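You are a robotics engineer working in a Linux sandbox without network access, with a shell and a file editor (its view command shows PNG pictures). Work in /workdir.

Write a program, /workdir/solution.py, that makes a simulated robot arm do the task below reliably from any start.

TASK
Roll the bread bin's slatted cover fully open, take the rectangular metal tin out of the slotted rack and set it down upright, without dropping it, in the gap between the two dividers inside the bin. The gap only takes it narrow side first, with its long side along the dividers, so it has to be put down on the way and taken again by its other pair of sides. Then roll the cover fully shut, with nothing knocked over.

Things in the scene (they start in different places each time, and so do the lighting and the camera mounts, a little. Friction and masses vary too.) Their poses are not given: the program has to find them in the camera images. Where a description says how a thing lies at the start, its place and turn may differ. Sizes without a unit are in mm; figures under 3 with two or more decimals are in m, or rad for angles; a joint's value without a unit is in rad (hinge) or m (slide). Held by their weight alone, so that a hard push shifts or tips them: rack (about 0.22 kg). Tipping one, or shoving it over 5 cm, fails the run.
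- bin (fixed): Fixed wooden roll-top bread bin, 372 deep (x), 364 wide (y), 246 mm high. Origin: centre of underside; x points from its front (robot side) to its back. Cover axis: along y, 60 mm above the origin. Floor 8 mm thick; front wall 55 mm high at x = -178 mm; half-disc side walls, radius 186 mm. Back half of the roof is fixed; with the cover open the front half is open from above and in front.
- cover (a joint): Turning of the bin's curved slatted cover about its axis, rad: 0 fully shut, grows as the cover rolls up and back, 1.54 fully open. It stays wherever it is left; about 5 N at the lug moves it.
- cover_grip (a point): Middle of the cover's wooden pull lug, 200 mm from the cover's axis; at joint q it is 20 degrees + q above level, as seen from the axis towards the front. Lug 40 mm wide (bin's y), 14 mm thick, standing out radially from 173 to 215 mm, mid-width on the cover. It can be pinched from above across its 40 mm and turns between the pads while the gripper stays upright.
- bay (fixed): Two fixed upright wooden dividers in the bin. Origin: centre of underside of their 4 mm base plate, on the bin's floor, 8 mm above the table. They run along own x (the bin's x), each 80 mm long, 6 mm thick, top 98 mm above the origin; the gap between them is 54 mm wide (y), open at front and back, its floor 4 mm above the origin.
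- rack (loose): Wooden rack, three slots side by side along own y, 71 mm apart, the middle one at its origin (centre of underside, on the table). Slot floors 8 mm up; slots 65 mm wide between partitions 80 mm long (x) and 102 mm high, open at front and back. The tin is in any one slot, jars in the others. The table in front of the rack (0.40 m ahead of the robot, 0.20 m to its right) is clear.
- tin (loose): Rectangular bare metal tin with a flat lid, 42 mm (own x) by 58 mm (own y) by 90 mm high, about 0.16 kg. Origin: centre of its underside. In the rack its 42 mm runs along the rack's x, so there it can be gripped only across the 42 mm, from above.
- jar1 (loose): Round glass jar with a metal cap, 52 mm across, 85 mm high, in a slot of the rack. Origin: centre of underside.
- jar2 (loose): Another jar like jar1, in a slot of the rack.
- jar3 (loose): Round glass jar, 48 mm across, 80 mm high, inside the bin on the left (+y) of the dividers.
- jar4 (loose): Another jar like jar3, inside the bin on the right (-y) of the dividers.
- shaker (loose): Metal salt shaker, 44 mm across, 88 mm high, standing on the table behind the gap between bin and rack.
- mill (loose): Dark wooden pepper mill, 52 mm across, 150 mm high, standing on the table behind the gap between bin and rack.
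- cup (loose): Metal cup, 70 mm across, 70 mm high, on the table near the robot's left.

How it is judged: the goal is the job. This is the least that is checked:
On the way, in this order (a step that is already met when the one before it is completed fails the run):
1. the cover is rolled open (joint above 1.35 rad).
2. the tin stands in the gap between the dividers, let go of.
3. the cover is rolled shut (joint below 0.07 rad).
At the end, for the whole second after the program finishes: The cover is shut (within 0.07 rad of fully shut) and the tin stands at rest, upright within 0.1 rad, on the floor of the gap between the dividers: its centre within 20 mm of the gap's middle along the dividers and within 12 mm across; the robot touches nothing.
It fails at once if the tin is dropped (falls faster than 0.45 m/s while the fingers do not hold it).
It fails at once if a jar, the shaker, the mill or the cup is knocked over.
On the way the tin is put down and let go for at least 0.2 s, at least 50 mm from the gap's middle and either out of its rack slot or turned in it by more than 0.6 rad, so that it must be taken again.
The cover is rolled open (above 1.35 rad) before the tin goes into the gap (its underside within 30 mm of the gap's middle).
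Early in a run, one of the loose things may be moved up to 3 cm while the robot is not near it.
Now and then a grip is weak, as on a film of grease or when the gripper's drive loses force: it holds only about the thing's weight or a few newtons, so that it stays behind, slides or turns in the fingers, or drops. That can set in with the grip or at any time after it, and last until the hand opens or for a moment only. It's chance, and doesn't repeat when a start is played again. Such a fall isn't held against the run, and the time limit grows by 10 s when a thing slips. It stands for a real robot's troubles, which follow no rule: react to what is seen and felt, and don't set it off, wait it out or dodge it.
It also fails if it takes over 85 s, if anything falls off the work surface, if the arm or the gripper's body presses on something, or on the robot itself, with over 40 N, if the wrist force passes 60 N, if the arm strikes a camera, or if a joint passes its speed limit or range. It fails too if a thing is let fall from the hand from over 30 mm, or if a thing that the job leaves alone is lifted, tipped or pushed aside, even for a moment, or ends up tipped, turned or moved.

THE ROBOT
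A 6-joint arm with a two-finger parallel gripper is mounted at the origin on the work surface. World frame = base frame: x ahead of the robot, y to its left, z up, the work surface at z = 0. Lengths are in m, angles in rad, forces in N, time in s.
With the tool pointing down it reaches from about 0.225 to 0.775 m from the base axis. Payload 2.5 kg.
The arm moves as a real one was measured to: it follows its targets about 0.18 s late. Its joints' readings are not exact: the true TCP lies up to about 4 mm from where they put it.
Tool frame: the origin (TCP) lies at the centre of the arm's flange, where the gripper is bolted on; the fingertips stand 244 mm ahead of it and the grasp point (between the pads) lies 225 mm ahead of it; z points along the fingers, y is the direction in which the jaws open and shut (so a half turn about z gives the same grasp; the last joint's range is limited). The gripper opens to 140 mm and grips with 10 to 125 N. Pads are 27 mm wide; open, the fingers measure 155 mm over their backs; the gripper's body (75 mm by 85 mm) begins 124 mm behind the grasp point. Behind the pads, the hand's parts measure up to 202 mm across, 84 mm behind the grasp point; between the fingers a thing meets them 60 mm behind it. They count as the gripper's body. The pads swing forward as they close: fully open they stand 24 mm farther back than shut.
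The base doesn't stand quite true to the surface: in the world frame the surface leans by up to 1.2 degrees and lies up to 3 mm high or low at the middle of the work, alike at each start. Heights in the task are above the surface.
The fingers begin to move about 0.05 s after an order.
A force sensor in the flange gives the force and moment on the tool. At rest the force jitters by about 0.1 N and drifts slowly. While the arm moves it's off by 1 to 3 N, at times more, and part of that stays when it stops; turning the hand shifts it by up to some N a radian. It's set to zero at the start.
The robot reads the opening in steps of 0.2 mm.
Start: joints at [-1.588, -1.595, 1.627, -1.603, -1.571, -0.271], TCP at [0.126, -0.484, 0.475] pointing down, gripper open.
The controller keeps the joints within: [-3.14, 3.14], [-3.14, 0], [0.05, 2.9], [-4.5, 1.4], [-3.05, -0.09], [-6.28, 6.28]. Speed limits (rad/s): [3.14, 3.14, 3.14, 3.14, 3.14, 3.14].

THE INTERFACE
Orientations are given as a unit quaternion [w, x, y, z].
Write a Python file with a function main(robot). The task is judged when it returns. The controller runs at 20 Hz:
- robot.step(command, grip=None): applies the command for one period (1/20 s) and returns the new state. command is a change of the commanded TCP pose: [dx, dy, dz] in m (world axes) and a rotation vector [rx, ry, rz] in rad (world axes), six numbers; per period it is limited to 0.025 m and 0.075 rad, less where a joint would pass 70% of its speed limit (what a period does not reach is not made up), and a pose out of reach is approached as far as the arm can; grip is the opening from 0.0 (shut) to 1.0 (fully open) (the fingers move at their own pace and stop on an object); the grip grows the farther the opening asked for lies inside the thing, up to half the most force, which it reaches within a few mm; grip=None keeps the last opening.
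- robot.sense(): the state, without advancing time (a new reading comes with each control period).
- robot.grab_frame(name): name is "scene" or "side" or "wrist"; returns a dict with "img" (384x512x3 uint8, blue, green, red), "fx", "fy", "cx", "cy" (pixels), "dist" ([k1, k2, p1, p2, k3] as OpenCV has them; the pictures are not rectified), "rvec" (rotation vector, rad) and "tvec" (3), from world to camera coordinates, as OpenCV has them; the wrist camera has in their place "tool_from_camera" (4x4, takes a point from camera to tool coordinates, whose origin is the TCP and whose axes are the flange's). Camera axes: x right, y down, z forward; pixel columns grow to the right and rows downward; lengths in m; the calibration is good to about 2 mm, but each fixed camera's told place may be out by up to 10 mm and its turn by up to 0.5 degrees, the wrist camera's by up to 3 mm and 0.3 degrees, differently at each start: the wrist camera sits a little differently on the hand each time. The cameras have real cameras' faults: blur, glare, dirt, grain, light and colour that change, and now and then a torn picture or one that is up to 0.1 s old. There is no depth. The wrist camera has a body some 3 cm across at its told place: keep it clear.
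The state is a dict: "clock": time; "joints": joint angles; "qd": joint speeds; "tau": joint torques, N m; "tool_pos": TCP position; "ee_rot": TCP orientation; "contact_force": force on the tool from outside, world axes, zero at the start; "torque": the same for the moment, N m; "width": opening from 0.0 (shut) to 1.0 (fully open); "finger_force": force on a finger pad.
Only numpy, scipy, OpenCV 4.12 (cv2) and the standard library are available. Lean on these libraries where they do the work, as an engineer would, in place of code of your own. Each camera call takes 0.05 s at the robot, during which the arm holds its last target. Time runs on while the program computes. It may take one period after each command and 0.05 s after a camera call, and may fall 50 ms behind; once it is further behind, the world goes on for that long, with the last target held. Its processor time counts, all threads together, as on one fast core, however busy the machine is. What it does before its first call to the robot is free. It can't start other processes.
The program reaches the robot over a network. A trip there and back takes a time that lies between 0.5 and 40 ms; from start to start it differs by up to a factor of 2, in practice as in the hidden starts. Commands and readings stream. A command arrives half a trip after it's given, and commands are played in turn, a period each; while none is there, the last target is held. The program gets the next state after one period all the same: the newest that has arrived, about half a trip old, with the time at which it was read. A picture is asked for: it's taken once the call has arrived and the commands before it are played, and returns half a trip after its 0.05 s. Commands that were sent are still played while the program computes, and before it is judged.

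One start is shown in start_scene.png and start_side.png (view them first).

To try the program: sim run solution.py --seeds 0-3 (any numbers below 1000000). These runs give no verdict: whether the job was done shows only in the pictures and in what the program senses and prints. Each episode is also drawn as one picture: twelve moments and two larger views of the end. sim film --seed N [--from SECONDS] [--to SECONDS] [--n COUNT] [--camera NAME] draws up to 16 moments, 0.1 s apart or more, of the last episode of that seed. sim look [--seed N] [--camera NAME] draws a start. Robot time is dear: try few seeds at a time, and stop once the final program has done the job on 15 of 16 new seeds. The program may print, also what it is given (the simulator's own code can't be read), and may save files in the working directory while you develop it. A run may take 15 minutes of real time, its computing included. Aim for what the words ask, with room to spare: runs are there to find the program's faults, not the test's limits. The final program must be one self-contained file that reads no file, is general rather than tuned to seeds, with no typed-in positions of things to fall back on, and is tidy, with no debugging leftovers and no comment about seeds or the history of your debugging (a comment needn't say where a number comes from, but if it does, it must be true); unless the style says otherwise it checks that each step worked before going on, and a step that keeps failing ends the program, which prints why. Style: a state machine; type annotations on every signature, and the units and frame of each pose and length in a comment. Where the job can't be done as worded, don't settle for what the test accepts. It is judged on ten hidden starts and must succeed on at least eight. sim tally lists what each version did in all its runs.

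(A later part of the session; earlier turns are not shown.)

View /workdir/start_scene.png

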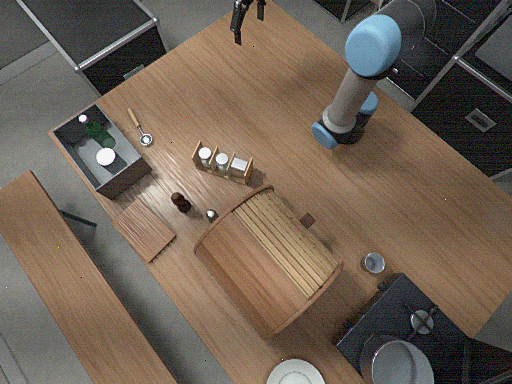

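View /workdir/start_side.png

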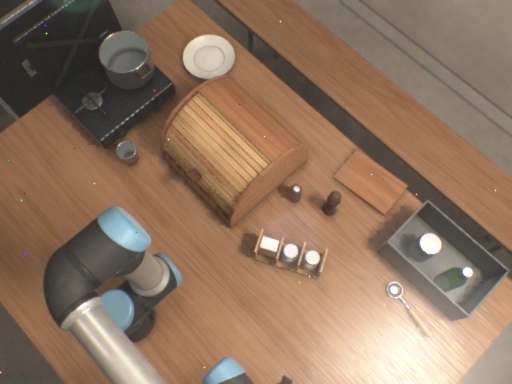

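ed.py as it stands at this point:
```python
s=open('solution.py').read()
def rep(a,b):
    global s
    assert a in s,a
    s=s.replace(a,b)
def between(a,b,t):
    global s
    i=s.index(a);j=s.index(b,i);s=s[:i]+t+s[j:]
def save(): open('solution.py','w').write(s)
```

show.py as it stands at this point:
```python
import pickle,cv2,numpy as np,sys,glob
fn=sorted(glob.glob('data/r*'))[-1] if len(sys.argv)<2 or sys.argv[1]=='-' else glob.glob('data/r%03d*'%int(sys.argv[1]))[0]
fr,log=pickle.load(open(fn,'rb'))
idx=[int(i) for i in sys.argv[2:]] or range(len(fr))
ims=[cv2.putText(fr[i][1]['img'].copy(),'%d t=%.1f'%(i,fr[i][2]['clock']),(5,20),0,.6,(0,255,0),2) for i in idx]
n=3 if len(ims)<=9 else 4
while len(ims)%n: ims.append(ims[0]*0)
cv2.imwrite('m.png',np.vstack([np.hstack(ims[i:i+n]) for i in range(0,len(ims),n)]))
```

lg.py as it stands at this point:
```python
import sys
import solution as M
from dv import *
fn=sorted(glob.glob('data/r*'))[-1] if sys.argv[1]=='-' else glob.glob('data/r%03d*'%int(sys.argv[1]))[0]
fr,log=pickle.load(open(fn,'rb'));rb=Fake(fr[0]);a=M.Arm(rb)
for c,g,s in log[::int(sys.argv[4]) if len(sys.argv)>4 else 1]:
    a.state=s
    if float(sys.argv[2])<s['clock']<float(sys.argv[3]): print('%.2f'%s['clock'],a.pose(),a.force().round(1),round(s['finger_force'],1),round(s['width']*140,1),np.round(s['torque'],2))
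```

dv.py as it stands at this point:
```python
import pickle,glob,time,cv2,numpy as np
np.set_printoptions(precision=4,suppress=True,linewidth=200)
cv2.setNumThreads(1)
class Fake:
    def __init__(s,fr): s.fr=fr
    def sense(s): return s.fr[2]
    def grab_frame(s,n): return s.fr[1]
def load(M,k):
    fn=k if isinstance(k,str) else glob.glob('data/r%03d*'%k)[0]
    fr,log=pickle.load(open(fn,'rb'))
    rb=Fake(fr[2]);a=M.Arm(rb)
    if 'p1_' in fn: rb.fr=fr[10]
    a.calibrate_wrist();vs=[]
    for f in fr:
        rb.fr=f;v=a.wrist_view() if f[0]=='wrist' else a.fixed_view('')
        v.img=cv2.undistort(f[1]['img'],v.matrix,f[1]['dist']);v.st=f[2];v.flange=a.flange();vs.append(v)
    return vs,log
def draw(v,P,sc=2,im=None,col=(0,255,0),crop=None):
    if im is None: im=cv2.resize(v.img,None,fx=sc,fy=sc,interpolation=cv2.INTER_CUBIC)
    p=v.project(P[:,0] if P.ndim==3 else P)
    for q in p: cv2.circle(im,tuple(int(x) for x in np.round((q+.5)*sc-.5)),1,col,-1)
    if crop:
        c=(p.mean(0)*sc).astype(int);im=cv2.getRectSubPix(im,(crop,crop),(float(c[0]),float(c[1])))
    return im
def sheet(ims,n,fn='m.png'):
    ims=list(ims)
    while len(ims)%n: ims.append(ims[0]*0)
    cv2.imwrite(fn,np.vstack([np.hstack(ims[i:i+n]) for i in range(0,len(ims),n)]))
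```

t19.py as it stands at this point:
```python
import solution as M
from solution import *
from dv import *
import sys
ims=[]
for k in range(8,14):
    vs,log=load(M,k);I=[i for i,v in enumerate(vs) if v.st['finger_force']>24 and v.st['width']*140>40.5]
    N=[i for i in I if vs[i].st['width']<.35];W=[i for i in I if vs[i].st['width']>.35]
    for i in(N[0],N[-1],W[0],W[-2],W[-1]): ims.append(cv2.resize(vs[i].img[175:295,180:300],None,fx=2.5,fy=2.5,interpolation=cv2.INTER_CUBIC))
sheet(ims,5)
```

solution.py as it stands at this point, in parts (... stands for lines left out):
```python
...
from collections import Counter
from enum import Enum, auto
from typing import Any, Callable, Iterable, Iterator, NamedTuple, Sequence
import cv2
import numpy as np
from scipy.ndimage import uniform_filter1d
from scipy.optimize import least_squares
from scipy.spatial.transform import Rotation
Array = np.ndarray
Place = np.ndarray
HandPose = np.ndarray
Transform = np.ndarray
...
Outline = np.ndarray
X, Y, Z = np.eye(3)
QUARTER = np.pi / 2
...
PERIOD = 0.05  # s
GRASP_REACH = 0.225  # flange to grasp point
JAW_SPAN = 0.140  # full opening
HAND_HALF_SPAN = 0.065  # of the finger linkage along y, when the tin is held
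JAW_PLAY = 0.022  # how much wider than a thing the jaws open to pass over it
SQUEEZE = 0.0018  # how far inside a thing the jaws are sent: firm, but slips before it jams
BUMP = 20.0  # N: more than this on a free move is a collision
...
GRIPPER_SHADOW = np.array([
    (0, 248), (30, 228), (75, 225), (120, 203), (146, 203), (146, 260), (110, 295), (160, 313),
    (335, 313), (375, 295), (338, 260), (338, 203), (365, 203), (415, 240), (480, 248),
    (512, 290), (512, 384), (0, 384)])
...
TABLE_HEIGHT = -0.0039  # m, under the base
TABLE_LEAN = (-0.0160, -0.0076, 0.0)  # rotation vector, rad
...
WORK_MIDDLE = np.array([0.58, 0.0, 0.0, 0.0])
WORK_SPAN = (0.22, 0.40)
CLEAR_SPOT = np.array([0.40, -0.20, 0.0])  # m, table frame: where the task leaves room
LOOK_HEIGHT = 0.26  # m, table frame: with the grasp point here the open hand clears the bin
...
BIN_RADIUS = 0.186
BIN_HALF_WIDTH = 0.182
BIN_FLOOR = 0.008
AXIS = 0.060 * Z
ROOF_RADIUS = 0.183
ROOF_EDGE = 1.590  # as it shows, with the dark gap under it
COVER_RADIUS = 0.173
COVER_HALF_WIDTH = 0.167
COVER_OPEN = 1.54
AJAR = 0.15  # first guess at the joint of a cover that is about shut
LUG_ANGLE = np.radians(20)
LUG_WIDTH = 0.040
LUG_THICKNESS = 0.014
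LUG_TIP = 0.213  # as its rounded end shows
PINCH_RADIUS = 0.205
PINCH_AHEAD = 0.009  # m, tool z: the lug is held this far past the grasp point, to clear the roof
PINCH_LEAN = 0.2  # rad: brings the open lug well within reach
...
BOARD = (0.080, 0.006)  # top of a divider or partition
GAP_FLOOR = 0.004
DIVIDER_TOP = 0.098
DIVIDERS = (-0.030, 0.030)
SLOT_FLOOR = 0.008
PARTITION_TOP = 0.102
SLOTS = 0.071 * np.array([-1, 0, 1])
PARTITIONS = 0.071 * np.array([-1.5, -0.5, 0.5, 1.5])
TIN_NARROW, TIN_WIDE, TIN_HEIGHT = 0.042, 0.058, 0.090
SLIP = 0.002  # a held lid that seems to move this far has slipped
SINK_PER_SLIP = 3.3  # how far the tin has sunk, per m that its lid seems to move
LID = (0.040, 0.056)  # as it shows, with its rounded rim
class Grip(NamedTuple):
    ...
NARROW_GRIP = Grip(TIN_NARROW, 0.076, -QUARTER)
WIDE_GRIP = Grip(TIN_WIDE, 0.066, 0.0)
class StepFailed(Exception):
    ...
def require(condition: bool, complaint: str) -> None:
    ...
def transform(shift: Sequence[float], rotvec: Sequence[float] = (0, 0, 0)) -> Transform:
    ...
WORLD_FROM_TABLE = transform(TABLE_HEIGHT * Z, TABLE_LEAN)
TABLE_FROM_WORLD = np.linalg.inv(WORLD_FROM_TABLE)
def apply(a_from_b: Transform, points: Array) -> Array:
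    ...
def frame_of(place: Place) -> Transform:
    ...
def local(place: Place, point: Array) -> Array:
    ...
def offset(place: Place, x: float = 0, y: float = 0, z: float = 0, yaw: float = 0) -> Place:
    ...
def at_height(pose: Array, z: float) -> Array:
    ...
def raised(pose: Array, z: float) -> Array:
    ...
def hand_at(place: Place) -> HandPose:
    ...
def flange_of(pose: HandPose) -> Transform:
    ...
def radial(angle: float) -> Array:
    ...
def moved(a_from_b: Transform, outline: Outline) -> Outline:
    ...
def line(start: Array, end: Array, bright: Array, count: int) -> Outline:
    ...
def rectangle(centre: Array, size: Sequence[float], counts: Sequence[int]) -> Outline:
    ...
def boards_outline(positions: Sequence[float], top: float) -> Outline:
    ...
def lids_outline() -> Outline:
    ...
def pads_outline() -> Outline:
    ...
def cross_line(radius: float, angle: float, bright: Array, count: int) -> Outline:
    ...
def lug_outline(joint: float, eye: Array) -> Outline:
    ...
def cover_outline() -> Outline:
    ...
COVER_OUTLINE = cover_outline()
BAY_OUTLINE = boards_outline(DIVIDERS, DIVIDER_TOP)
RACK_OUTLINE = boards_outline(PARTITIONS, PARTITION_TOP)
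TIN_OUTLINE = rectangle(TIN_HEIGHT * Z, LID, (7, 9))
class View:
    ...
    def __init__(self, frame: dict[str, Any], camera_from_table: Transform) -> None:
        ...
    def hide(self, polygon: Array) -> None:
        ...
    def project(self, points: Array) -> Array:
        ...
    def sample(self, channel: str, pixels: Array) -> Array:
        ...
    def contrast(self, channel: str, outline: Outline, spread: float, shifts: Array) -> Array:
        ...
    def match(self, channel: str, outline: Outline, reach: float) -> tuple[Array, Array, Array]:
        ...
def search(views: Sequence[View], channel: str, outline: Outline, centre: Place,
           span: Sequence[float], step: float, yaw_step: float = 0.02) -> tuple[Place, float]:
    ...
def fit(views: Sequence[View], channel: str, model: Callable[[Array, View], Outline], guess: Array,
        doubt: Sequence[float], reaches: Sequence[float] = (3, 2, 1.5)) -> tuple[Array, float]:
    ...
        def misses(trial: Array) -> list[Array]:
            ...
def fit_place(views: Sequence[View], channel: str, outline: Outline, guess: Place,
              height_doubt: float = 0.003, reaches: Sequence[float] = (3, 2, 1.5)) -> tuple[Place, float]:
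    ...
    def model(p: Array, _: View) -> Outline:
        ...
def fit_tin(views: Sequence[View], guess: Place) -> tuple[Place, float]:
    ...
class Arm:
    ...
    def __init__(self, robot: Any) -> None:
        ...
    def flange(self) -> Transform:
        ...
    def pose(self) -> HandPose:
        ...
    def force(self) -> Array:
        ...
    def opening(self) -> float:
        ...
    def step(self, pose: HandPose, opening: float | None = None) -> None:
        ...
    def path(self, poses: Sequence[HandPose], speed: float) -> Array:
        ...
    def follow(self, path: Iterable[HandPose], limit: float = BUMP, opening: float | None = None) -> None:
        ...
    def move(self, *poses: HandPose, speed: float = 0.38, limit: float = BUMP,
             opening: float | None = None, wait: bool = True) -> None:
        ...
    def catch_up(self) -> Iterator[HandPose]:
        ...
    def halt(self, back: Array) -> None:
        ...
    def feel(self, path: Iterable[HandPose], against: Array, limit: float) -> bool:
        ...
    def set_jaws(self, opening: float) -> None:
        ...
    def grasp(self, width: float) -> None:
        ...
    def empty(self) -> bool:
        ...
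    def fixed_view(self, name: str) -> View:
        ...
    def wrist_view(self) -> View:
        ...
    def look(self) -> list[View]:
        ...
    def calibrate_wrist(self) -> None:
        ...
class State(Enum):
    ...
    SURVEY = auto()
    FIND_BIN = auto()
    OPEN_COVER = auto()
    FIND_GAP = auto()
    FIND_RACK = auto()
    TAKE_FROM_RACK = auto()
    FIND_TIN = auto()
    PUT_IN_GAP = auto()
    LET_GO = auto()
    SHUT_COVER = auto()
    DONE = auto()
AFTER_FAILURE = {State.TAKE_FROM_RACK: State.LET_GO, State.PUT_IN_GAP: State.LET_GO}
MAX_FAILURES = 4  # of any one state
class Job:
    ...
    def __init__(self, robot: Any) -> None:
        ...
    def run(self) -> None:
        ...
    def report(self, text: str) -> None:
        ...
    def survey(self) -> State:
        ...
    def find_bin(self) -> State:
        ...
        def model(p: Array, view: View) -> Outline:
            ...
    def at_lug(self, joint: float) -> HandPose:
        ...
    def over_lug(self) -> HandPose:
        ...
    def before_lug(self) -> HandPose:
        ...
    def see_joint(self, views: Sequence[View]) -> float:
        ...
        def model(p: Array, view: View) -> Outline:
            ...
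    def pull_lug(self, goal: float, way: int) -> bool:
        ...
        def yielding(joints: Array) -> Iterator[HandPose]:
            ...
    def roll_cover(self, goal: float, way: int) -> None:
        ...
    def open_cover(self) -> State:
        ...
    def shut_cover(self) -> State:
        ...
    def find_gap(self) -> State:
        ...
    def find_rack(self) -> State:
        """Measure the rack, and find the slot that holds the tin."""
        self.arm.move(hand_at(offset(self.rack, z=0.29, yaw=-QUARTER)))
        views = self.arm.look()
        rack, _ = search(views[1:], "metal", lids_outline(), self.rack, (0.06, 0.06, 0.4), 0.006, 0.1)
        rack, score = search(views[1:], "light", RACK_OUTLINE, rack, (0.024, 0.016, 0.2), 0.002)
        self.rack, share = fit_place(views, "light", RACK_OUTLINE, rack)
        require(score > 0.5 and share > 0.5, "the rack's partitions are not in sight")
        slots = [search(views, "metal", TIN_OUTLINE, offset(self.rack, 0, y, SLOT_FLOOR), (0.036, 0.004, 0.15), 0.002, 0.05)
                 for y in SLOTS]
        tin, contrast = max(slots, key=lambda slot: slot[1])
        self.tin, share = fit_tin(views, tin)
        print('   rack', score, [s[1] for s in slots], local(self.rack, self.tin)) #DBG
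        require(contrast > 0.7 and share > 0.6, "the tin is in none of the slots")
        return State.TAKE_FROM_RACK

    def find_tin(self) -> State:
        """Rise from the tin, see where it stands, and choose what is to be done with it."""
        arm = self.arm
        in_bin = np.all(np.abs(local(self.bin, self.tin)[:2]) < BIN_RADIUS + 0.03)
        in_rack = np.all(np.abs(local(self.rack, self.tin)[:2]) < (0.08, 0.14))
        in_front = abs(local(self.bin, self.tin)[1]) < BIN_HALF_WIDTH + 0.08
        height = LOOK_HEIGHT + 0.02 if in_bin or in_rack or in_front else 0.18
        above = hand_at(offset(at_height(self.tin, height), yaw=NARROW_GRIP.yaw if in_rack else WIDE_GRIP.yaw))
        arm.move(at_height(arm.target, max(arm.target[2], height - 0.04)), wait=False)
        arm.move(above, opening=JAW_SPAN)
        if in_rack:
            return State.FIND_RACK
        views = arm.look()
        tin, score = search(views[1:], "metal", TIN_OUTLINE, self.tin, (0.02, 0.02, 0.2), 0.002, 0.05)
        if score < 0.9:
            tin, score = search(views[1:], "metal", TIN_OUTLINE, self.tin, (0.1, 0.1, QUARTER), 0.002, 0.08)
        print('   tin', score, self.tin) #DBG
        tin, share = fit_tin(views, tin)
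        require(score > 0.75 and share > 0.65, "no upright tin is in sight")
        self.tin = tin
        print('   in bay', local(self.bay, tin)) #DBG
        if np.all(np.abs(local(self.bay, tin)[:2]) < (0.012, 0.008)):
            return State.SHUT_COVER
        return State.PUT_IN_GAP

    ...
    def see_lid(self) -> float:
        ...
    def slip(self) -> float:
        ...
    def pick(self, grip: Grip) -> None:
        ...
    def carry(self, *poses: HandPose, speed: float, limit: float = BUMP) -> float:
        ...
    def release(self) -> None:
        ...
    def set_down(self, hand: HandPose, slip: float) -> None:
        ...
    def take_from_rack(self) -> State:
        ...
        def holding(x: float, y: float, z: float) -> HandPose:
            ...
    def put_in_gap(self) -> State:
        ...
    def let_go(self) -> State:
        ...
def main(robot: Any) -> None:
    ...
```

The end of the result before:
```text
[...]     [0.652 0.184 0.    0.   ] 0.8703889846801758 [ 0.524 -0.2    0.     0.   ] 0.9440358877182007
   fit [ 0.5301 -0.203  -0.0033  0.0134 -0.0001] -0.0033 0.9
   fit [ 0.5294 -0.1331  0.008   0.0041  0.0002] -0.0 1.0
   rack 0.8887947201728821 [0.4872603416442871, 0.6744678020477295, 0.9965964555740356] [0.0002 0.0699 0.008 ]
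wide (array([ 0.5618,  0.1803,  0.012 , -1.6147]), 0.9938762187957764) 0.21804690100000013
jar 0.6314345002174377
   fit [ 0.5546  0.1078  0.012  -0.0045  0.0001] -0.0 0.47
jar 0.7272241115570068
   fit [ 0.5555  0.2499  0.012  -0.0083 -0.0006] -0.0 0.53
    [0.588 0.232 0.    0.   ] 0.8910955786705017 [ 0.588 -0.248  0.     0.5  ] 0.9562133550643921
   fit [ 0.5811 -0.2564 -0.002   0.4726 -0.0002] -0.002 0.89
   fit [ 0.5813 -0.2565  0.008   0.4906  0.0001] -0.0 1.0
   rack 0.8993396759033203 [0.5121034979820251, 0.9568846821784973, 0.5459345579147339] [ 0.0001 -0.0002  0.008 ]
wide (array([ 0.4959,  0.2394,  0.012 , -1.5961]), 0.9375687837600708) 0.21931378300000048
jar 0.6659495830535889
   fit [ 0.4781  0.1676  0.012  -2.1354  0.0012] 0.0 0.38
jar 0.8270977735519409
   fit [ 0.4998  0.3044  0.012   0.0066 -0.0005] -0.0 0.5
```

```bash
cd /workdir; python3 - <<'E'
from ed import *
rep("score > 0.75 and share > 0.65","score > 0.7 and share > 0.75");rep("contrast > 0.7 and share > 0.6","contrast > 0.7 and share > 0.75")
save()
E
cat solution.py rec.py > dev.py; sim run dev.py --seeds 10-17 > out.txt; grep -E "^seed|peaks|fail|done|giving|stop |landed|in bay \[.?0.00|data/|room|joint " out.txt | cut -c1-130
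```

```text
seed 10: ran (52.27 s, 0.64 s of it while the program computed)
  peaks (forces smoothed over 0.04 s; joint_speed as a share of its limit): {'wrist_N': 17.08, 'joint_speed': 0.56}
       joint 0.13999999999999987 [0.1378] [0.8949 0.9714] 0.75
       stop True 1.5475999999999996 [-0.0025 -0.0004]
       joint 1.5465999999999998 [1.5303] [0.7738 0.0033] 0.5454545454545454
       room 0.31365941138565206
     19.0 s  TAKE_FROM_RACK failed: the tin has slipped in the fingers
       room 0.3135666076880406
       landed True 0.00020493706576098225
       landed True 0.0009172312095393487
       in bay [0.0011 0.0001 0.004 ]
       stop True 0.009999999999999986 [ 0.0002 -0.0003]
       joint -0.010000000000000037 [-0.0318] [0.8061 0.7246] 0.7045454545454546
     50.9 s  done: the tin stands in the gap and the cover is shut
    data/r017_434529.pkl
seed 11: ran (45.84 s, 0.56 s of it while the program computed)
  peaks (forces smoothed over 0.04 s; joint_speed as a share of its limit): {'wrist_N': 14.63, 'joint_speed': 0.58}
       joint 0.07999999999999993 [0.0664] [0.8563 0.8034] 0.2727272727272727
       stop True 1.5497999999999996 [-0.0029 -0.0002]
       joint 1.5388 [1.5251] [ 0.7379 -0.0181] 0.6136363636363636
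       room 0.2579056306371191
       landed True 0.000122758127363079
       landed True 0.0008233841607042935
       in bay [0.0012 0.0004 0.004 ]
       stop True 0.005599999999999985 [0.0007 0.0011]
       joint -0.05000000000000002 [-0.0386] [0.7853 0.7746] 0.3409090909090909
     44.5 s  done: the tin stands in the gap and the cover is shut
    data/r014_402980.pkl
seed 12: ran (46.35 s, 0.56 s of it while the program computed)
  peaks (forces smoothed over 0.04 s; joint_speed as a share of its limit): {'wrist_N': 15.94, 'joint_speed': 0.55}
       joint 0.1699999999999999 [0.1648] [0.5415 0.8387] 0.45454545454545453
       stop True 1.5519999999999996 [-0.0013 -0.0002]
       joint 1.5509999999999997 [1.5324] [ 0.7929 -0.0818] 0.6818181818181818
       room 0.4064398462890227
       landed True 0.00012861044120328347
       landed True 0.000879695290372462
       in bay [ 0.001  -0.0002  0.004 ]
       stop True 0.009999999999999986 [-0.0002 -0.0003]
       joint -0.030000000000000027 [-0.0182] [0.527  0.4187] 0.3181818181818182
     45.0 s  done: the tin stands in the gap and the cover is shut
    data/r015_447289.pkl
seed 13: ran (46.31 s, 0.53 s of it while the program computed)
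  peaks (forces smoothed over 0.04 s; joint_speed as a share of its limit): {'wrist_N': 17.76, 'joint_speed': 0.54}
       joint 0.1699999999999999 [0.1914] [0.6434 0.877 ] 0.4318181818181818
       stop True 1.5475999999999996 [-0.0018 -0.0021]
       joint 1.5365999999999997 [1.531] [0.7938 0.2937] 0.5909090909090909
       room 0.436433775938273
       landed True 7.431831896807795e-05
       landed True 0.0008514570260089172
       in bay [0.0004 0.0003 0.004 ]
       stop True 0.007799999999999986 [0.0002 0.0014]
       joint -0.030000000000000027 [-0.0369] [0.5282 0.5984] 0.36363636363636365
     45.0 s  done: the tin stands in the gap and the cover is shut
    data/r016_368607.pkl
seed 14: ran (45.69 s, 0.5 s of it while the program computed)
  peaks (forces smoothed over 0.04 s; joint_speed as a share of its limit): {'wrist_N': 19.71, 'joint_speed': 0.52}
       joint 0.0999999999999999 [0.0887] [0.6464 0.0809] 0.5454545454545454
       stop True 1.5805999999999993 [0.0031 0.    ]
       joint 1.5395999999999996 [1.5477] [0.7502 0.0099] 0.45454545454545453
       room 0.11320428847145125
       landed True 7.694466563193392e-06
       landed True 0.0007330165518293352
       in bay [ 0.0011 -0.0001  0.004 ]
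       stop True 0.014399999999999987 [-0.0021  0.    ]
       joint -4.163336342344337e-17 [-0.0017] [ 0.6493 -0.1061] 0.4318181818181818
     44.3 s  done: the tin stands in the gap and the cover is shut
    data/r018_422522.pkl
seed 15: ran (51.98 s, 0.74 s of it while the program computed)
  peaks (forces smoothed over 0.04 s; joint_speed as a share of its limit): {'wrist_N': 17.56, 'joint_speed': 0.59}
       joint 0.0999999999999999 [0.0888] [0.6503 0.6693] 0.4772727272727273
       stop True 1.5629999999999995 [ 0.0004 -0.0004]
       joint 1.5519999999999998 [1.5398] [0.77   0.3166] 0.5681818181818182
       room 0.4386282062467873
       landed True 0.00029224580600988037
       landed True 0.0008520708749659711
       in bay [0.0008 0.0003 0.004 ]
       stop True 0.009999999999999986 [-0.0011 -0.0006]
       joint -0.010000000000000037 [-0.0101] [0.5916 0.4964] 0.45454545454545453
     50.6 s  done: the tin stands in the gap and the cover is shut
    data/r020_402771.pkl
seed 16: ran (46.2 s, 0.53 s of it while the program computed)
  peaks (forces smoothed over 0.04 s; joint_speed as a share of its limit): {'wrist_N': 14.82, 'joint_speed': 0.56}
       joint -0.02000000000000003 [-0.041] [0.4461 0.7427] 0.5454545454545454
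       stop True 1.5497999999999996 [-0.003  -0.0014]
       joint 1.5388 [1.5295] [0.8654 0.0302] 0.6363636363636364
       room 0.3178517302480571
       landed True 0.0024501762527130294
       landed True 0.000903328961935318
       in bay [0.001  0.0001 0.004 ]
       stop True 0.007799999999999986 [0.0002 0.    ]
       joint -0.010000000000000037 [-0.0353] [0.5259 0.714 ] 0.5227272727272727
     44.8 s  done: the tin stands in the gap and the cover is shut
    data/r019_419850.pkl
seed 17: ran (46.62 s, 0.59 s of it while the program computed)
  peaks (forces smoothed over 0.04 s; joint_speed as a share of its limit): {'wrist_N': 14.91, 'joint_speed': 0.58}
       joint 0.04999999999999993 [0.058] [0.7631 0.7171] 0.5681818181818182
       stop True 1.5519999999999996 [-0.0026 -0.    ]
       joint 1.5209999999999997 [1.5258] [0.5047 0.1419] 0.5227272727272727
       room 0.1337282849233637
       landed True 0.00019310173532614827
       landed True 0.0009058940794418602
       in bay [0.0007 0.0003 0.004 ]
       stop True 0.005599999999999985 [0.0008 0.0003]
       joint -0.04000000000000002 [-0.0336] [0.7943 0.6623] 0.5
     45.2 s  done: the tin stands in the gap and the cover is shut
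    data/r021_370444.pkl
seed 10 drawn, picture: /workdir/pics/film_24_10.png
seed 11 drawn, picture: /workdir/pics/film_24_11.png
seed 12 drawn, picture: /workdir/pics/film_24_12.png
seed 13 drawn, picture: /workdir/pics/film_24_13.png
seed 14 drawn, picture: /workdir/pics/film_24_14.png
seed 15 drawn, picture: /workdir/pics/film_24_15.png
seed 16 drawn, picture: /workdir/pics/film_24_16.png
seed 17 drawn, picture: /workdir/pics/film_24_17.png
```

```bash
cd /workdir; awk '/^seed 10: /,/^seed 11: /' out.txt | sed -n '14,62p' | cut -c1-120; awk '/^seed 15: /,/^seed 16: /' out.txt | grep -v -E "^ +(lid)" | cut -c1-130; python3 show.py 17 15 17 18 19 20 22; python3 lg.py 17 17.8 21 2
```

View /workdir/m.png

```text
       joint 1.5465999999999998 [1.5303] [0.7738 0.0033] 0.5454545454545454
     12.4 s  FIND_GAP
       fit [ 0.6164  0.1296  0.0083 -0.0856  0.0002] 0.0003 1.0
       bay 0.9555158019065857 [-0.0912 -0.0258  0.008 ]
     14.3 s  FIND_RACK
       fit [ 0.5043 -0.2668 -0.0019  0.4073 -0.0002] -0.0019 0.94
       fit [ 0.5047 -0.2665  0.008   0.4433  0.    ] -0.0 1.0
       rack 0.9557913541793823 [0.43098685145378113, 0.9940221905708313, 0.6241750717163086] [0.0005 0.0001 0.008 ]
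     16.2 s  TAKE_FROM_RACK
       grasp 0.04134 27.96183004975319 [-1.2932 -0.3914  2.5105]
       fit [ 0.5047 -0.2662  0.0082 -1.1367 -0.0007] -0.0 1.0
       lid [-0.0005 -0.      0.    ] 0.9964198470115662 1.0
       fit [ 0.5047 -0.2663  0.0082 -1.1588 -0.0007] -0.0 1.0
       lid [-0.0004 -0.      0.    ] 0.9974988102912903 1.0
       fit [ 0.5047 -0.2662  0.0081 -1.1611 -0.0008] -0.0 1.0
       lid [-0.0004 -0.      0.    ] 0.9973039031028748 1.0
       room 0.31365941138565206
       fit [ 0.5059 -0.2692  0.0179 -1.1557 -0.0019] -0.0 1.0
       lid [0.0028 0.     0.    ] 0.7497920393943787 1.0
       fit [ 0.5059 -0.2692  0.0179 -1.1557 -0.0019] -0.0 1.0
       lid [0.0028 0.     0.    ] 0.7323489189147949 1.0
     19.0 s  TAKE_FROM_RACK failed: the tin has slipped in the fingers
     19.0 s  LET_GO
     21.0 s  FIND_TIN
     22.4 s  FIND_RACK
       fit [ 0.5042 -0.2667 -0.0029  0.4078 -0.    ] -0.0029 0.96
       fit [ 0.5051 -0.2668  0.008   0.4172  0.0003] -0.0 1.0
       rack 0.9641575813293457 [0.5005968809127808, 0.9953206181526184, 0.5914074778556824] [ 0.0008 -0.0004  0.008 ]
     23.1 s  TAKE_FROM_RACK
       grasp 0.041145 26.22051089652814 [-1.1208 -0.5681  2.6115]
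       fit [ 0.5049 -0.2662  0.0082 -1.1456 -0.0008] -0.0 1.0
       lid [-0.0007 -0.      0.    ] 0.9950725436210632 1.0
       fit [ 0.5049 -0.2662  0.0082 -1.1456 -0.0008] -0.0 1.0
       lid [-0.0007 -0.      0.    ] 0.9950991272926331 1.0
       fit [ 0.5049 -0.2662  0.0082 -1.146  -0.0008] -0.0 1.0
       lid [-0.0007 -0.      0.    ] 0.9951483011245728 1.0
       room 0.3135666076880406
       fit [ 0.5048 -0.2662  0.0178 -1.1687  0.0001] 0.0 1.0
       lid [-0.0001  0.      0.    ] 0.9979119896888733 1.0
       fit [ 0.3348 -0.2274  0.0179 -1.1497 -0.0006] -0.0 0.93
       lid [-0.0008 -0.      0.    ] 0.9960264563560486 0.9285714285714286
       landed True 0.00020493706576098225
     29.5 s  FIND_TIN
       tin 0.9971387386322021 [ 0.3351 -0.2282  0.      0.4078]
       fit [ 0.3349 -0.2286  0.      0.4075  0.0001] 0.0 0.97
       in bay [-0.2516 -0.3798 -0.008 ]
     31.9 s  PUT_IN_GAP
       grasp 0.05733 30.142083317041397 [ 0.3962 -2.2442  3.9992]
       fit [ 0.3364 -0.2282  0.0002  0.4009  0.0001] 0.0 1.0
seed 15: ran (51.98 s, 0.74 s of it while the program computed)
  peaks (forces smoothed over 0.04 s; joint_speed as a share of its limit): {'wrist_N': 17.56, 'joint_speed': 0.59}
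  printed:
      0.0 s  SURVEY
       mount [-3.4569  0.9945 -3.2546  0.6537 -1.8388 -5.615 ] 1.0
        [ 0.636  0.184  0.    -0.1  ] 0.7743901014328003 [ 0.508 -0.352  0.     0.4  ] 0.9882603287696838
      0.0 s  FIND_BIN
        [ 0.6442  0.1784 -0.0014 -0.1029] 0.891814112663269
       joint 0.0999999999999999 [0.0888] [0.6503 0.6693] 0.4772727272727273
        [ 0.6442  0.1783 -0.0007 -0.1115  0.0891] 0.7625
      5.1 s  OPEN_COVER
       grasp 0.039 21.676895320415497 [-7.6861 -5.0491  3.316 ]
       stop True 1.5629999999999995 [ 0.0004 -0.0004]
       joint 1.5519999999999998 [1.5398] [0.77   0.3166] 0.5681818181818182
     12.7 s  FIND_GAP
       fit [ 0.5544  0.1634  0.0078 -0.107   0.0001] -0.0002 0.93
       bay 0.911873459815979 [-0.0876 -0.0248  0.008 ]
     14.6 s  FIND_RACK
       fit [ 0.5122 -0.3607 -0.003   0.4141 -0.0003] -0.003 0.96
       fit [ 0.5118 -0.3617  0.008   0.4355 -0.0001] 0.0 1.0
       rack 0.9386855363845825 [0.45833438634872437, 0.9615926742553711, 0.5563966035842896] [-0.0008 -0.0008  0.008 ]
     16.8 s  TAKE_FROM_RACK
       grasp 0.04134 28.20299930870533 [-0.5771  0.0955  2.9063]
       fit [ 0.5122 -0.3625  0.0083 -1.1182 -0.0001] -0.0 0.86
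       fit [ 0.5122 -0.3624  0.0083 -1.1311 -0.0002] -0.0 1.0
       fit [ 0.5122 -0.3624  0.0083 -1.131  -0.0002] -0.0 1.0
       room 0.4386282062467873
       fit [ 0.5116 -0.3613  0.0178 -1.139  -0.    ] 0.0 1.0
       fit [ 0.3077 -0.2431  0.018  -1.1578  0.0015] 0.0 1.0
       landed True 0.00029224580600988037
     24.2 s  FIND_TIN
       tin 0.9846386909484863 [ 0.3067 -0.241   0.      0.4142]
       fit [ 0.3064 -0.2415  0.      0.4436 -0.0004] 0.0 0.91
       in bay [-0.2014 -0.43   -0.008 ]
     26.6 s  PUT_IN_GAP
       grasp 0.05733 30.197412818670273 [-4.2484 -1.3892  4.6717]
       fit [ 0.3077 -0.2411  0.0002  0.4257 -0.0007] -0.0 1.0
       fit [ 0.3077 -0.2411  0.0002  0.4246 -0.0007] -0.0 1.0
       fit [ 0.3077 -0.2411  0.0002  0.4258 -0.0007] -0.0 1.0
       fit [ 0.3077 -0.2408  0.0198  0.4246 -0.0009] -0.0 1.0
       fit [ 0.369   0.0662  0.0199 -1.6992  0.    ] 0.0 0.89
       fit [ 0.5525  0.1478  0.1249 -1.6886 -0.    ] 0.0 0.39
       fit [ 0.5525  0.1478  0.1249 -1.6887 -0.    ] 0.0 0.39
       landed True 0.0008520708749659711
     40.3 s  FIND_TIN
       tin 0.8760294914245605 [ 0.5544  0.1634  0.012  -1.6822]
       fit [ 0.5552  0.1636  0.012  -1.6561  0.0006] -0.0 1.0
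       in bay [0.0008 0.0003 0.004 ]
     41.8 s  SHUT_COVER
       grasp 0.039 21.0186830163002 [-4.5802 -2.3901  2.4694]
       stop True 0.009999999999999986 [-0.0011 -0.0006]
       joint -0.010000000000000037 [-0.0101] [0.5916 0.4964] 0.45454545454545453
     50.6 s  done: the tin stands in the gap and the cover is shut
    data/r020_402771.pkl
seed 16: ran (46.2 s, 0.53 s of it while the program computed)
17.85 [ 0.5047 -0.2665  0.0845 -1.1635 -0.0002] [-0.2 -0.1 -0.5] 0.0 64.0 [ 0.04 -0.01 -0.  ]
17.95 [ 0.5047 -0.2665  0.0842 -1.1635 -0.    ] [-0.5 -1.  -0.1] 0.0 64.0 [ 0.05 -0.02  0.04]
18.05 [ 0.5047 -0.2665  0.0841 -1.1635 -0.    ] [-4.7 -2.6  0.3] 3.1 42.3 [-0.29  0.12  0.04]
18.15 [ 0.5049 -0.2666  0.0842 -1.1635  0.0004] [-1.3 -0.3  2.5] 28.0 41.3 [0.16 0.1  0.06]
18.41 [ 0.5048 -0.2666  0.0841 -1.1635  0.0002] [-0.2 -0.5  0.4] 5.5 41.7 [-0.01 -0.12  0.03]
18.51 [ 0.5047 -0.2664  0.0854 -1.1635 -0.0004] [ 0.  -1.1 -1.4] 5.1 41.9 [ 0.08 -0.11  0.04]
18.61 [ 0.5047 -0.2665  0.0892 -1.1635 -0.0002] [-0.8 -0.5 -0.7] 4.6 41.9 [0.01 0.03 0.03]
18.71 [ 0.5048 -0.2666  0.0922 -1.1635  0.0001] [-1.1 -1.1 -0.5] 4.3 41.7 [0.02 0.06 0.05]
18.81 [ 0.5048 -0.2666  0.0933 -1.1635  0.0001] [-0.8 -1.1 -0.8] 4.2 41.7 [0.03 0.02 0.06]
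18.91 [ 0.5048 -0.2666  0.0938 -1.1635  0.    ] [-1.3 -0.7 -0.6] 5.1 41.7 [ 0.03 -0.03  0.05]
19.11 [ 0.5048 -0.2666  0.0939 -1.1635  0.    ] [-1.4 -0.7  0.3] 5.3 41.7 [0.09 0.03 0.05]
19.21 [ 0.5048 -0.2667  0.0934 -1.1635  0.0002] [-1.3 -0.5  0.5] 5.3 41.7 [0.02 0.03 0.04]
19.31 [ 0.5048 -0.2667  0.0924 -1.1635  0.0002] [-1.  -0.5  1. ] 5.5 41.7 [0.02 0.06 0.01]
19.41 [ 0.5048 -0.2667  0.0913 -1.1635  0.0001] [-1.2 -0.9  0.5] 5.6 41.7 [0.02 0.02 0.04]
19.51 [ 0.5048 -0.2667  0.0901 -1.1635  0.0001] [-0.8 -1.2  0.8] 5.8 41.7 [0.02 0.05 0.02]
19.61 [ 0.5048 -0.2667  0.089  -1.1635  0.0001] [-0.9 -0.8  0.5] 6.0 41.7 [0.01 0.05 0.02]
19.71 [ 0.5048 -0.2667  0.0878 -1.1635  0.0002] [-0.8 -0.6  0.9] 6.1 41.7 [0.02 0.07 0.04]
19.81 [ 0.5048 -0.2667  0.0865 -1.1635  0.0001] [-1.5 -0.6  1.2] 5.2 41.7 [0.02 0.05 0.02]
19.91 [ 0.5048 -0.2667  0.0854 -1.1635  0.0001] [-1.1 -1.   0.4] 5.2 41.9 [0.03 0.04 0.03]
20.01 [ 0.5048 -0.2667  0.0842 -1.1635  0.0001] [-1.3 -1.5  0.7] 5.2 41.9 [0.02 0.04 0.04]
20.11 [ 0.5048 -0.2667  0.083  -1.1635  0.0001] [-0.6 -0.2  0.5] 5.2 41.9 [0.01 0.08 0.02]
20.21 [ 0.5048 -0.2667  0.0818 -1.1635  0.0001] [-0.3 -1.1  1.7] 5.2 41.9 [0.05 0.1  0.04]
20.31 [ 0.5048 -0.2667  0.0806 -1.1635  0.0001] [-1.1  0.1  0.8] 5.2 41.9 [0.01 0.06 0.03]
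20.41 [ 0.5048 -0.2667  0.0794 -1.1635  0.0001] [-1.  -0.5  0.8] 5.2 41.9 [0.02 0.07 0.03]
20.51 [ 0.5048 -0.2667  0.0781 -1.1635  0.0001] [-0.  -0.6  1.5] 5.2 41.9 [0.03 0.1  0.01]
20.61 [ 0.5048 -0.2667  0.077  -1.1635  0.0001] [-0.8 -1.   1.3] 5.2 41.9 [0.03 0.07 0.04]
20.71 [ 0.5048 -0.2667  0.0758 -1.1635  0.0001] [-0.9 -0.7  0.9] 5.2 41.9 [0.02 0.06 0.03]
20.81 [ 0.5048 -0.2667  0.0746 -1.1635  0.0001] [-0.7 -1.   0.5] 5.2 41.9 [0.03 0.05 0.03]
20.91 [ 0.5048 -0.2666  0.0736 -1.1635 -0.    ] [-0.4 -1.  -0.2] 0.0 51.9 [0.06 0.   0.05]
```

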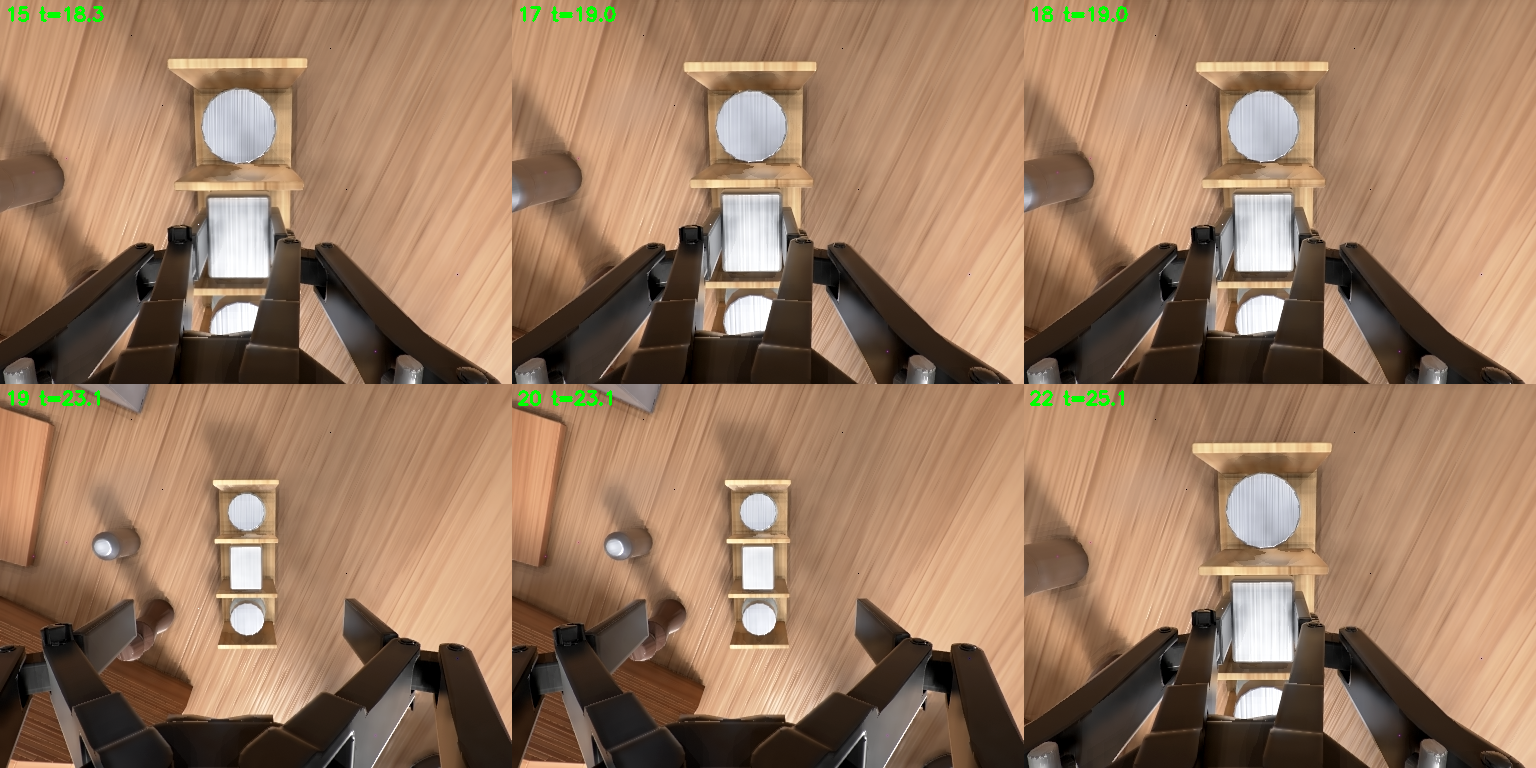

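```bash
cd /workdir; grep -E "^seed.*ran|lid" out.txt | awk '/^seed/{printf "\n%s ",$2} /lid/{gsub(/[\[\]]/," "); printf "%.1f(%.2f) ",$2*1000,$(NF-1)}'; cat > t19.py <<'E'
import solution as M
from solution import *
from dv import *
ims=[]
for k in range(14,22):
    vs,log=load(M,k);W=[i for i,v in enumerate(vs) if v.st['finger_force']>24 and v.st['width']*140>50]
    v=vs[W[-1]];ims.append(cv2.resize(v.img[150:310,170:310],None,fx=2.5,fy=2.5,interpolation=cv2.INTER_CUBIC))
    m=v.channels['metal'][150:310,170:310];ims.append(cv2.cvtColor(cv2.resize(np.clip((m-m.mean())*40+128,0,255).astype(np.uint8),None,fx=2.5,fy=2.5),8))
sheet(ims,6)
E
python3 t19.py >/dev/null
```

View /workdir/m.png

```text

10: -0.5(1.00) -0.4(1.00) -0.4(1.00) 2.8(0.75) 2.8(0.73) -0.7(1.00) -0.7(1.00) -0.7(1.00) -0.1(1.00) -0.8(1.00) 1.5(0.98) 1.5(0.98) 1.5(0.98) 1.6(0.98) 1.5(0.99) 1.5(0.63) 
11: -1.0(1.00) -1.1(1.00) -0.9(1.00) -0.8(1.00) -0.6(0.98) 0.1(0.99) 0.1(0.99) 0.1(0.99) 0.1(0.99) 0.8(0.99) 0.6(0.81) 
12: 0.1(1.00) 0.1(1.00) 0.1(1.00) 0.0(1.00) 0.1(0.97) 0.4(0.99) 0.4(0.99) 0.4(0.99) 0.4(0.99) 1.1(0.96) 1.3(0.76) 
13: 0.3(0.99) 0.3(0.99) 0.3(0.99) 0.0(0.99) 0.3(0.99) 0.4(0.98) 0.5(0.98) 0.5(0.98) 0.5(0.99) 0.1(0.98) 0.2(0.67) 
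14: -0.9(0.99) -0.9(0.99) -1.0(0.99) -1.0(0.96) -0.6(0.99) 0.8(0.98) 0.8(0.99) 0.8(0.99) 0.8(0.98) 0.8(1.00) 0.8(0.61) 
15: 0.6(0.99) 0.6(0.99) 0.6(0.99) 0.4(0.95) 2.1(0.85) 1.3(0.97) 1.3(0.98) 1.3(0.98) 1.4(0.97) 2.0(0.97) 15.7(0.44) 15.7(0.44) 
16: -0.9(0.98) -0.4(0.98) -0.9(0.98) -0.0(0.97) 0.6(0.97) 0.8(0.95) 0.8(0.95) 0.8(0.94) 1.5(0.98) 1.4(0.86) 1.5(0.64) 
17: -1.5(1.00) -1.5(1.00) -1.4(1.00) 0.6(1.00) 0.5(1.00) 0.5(1.00) 0.4(0.99) 0.4(0.99) 0.4(0.99) 0.3(0.98) -0.6(1.00) 2.0(0.86)
```

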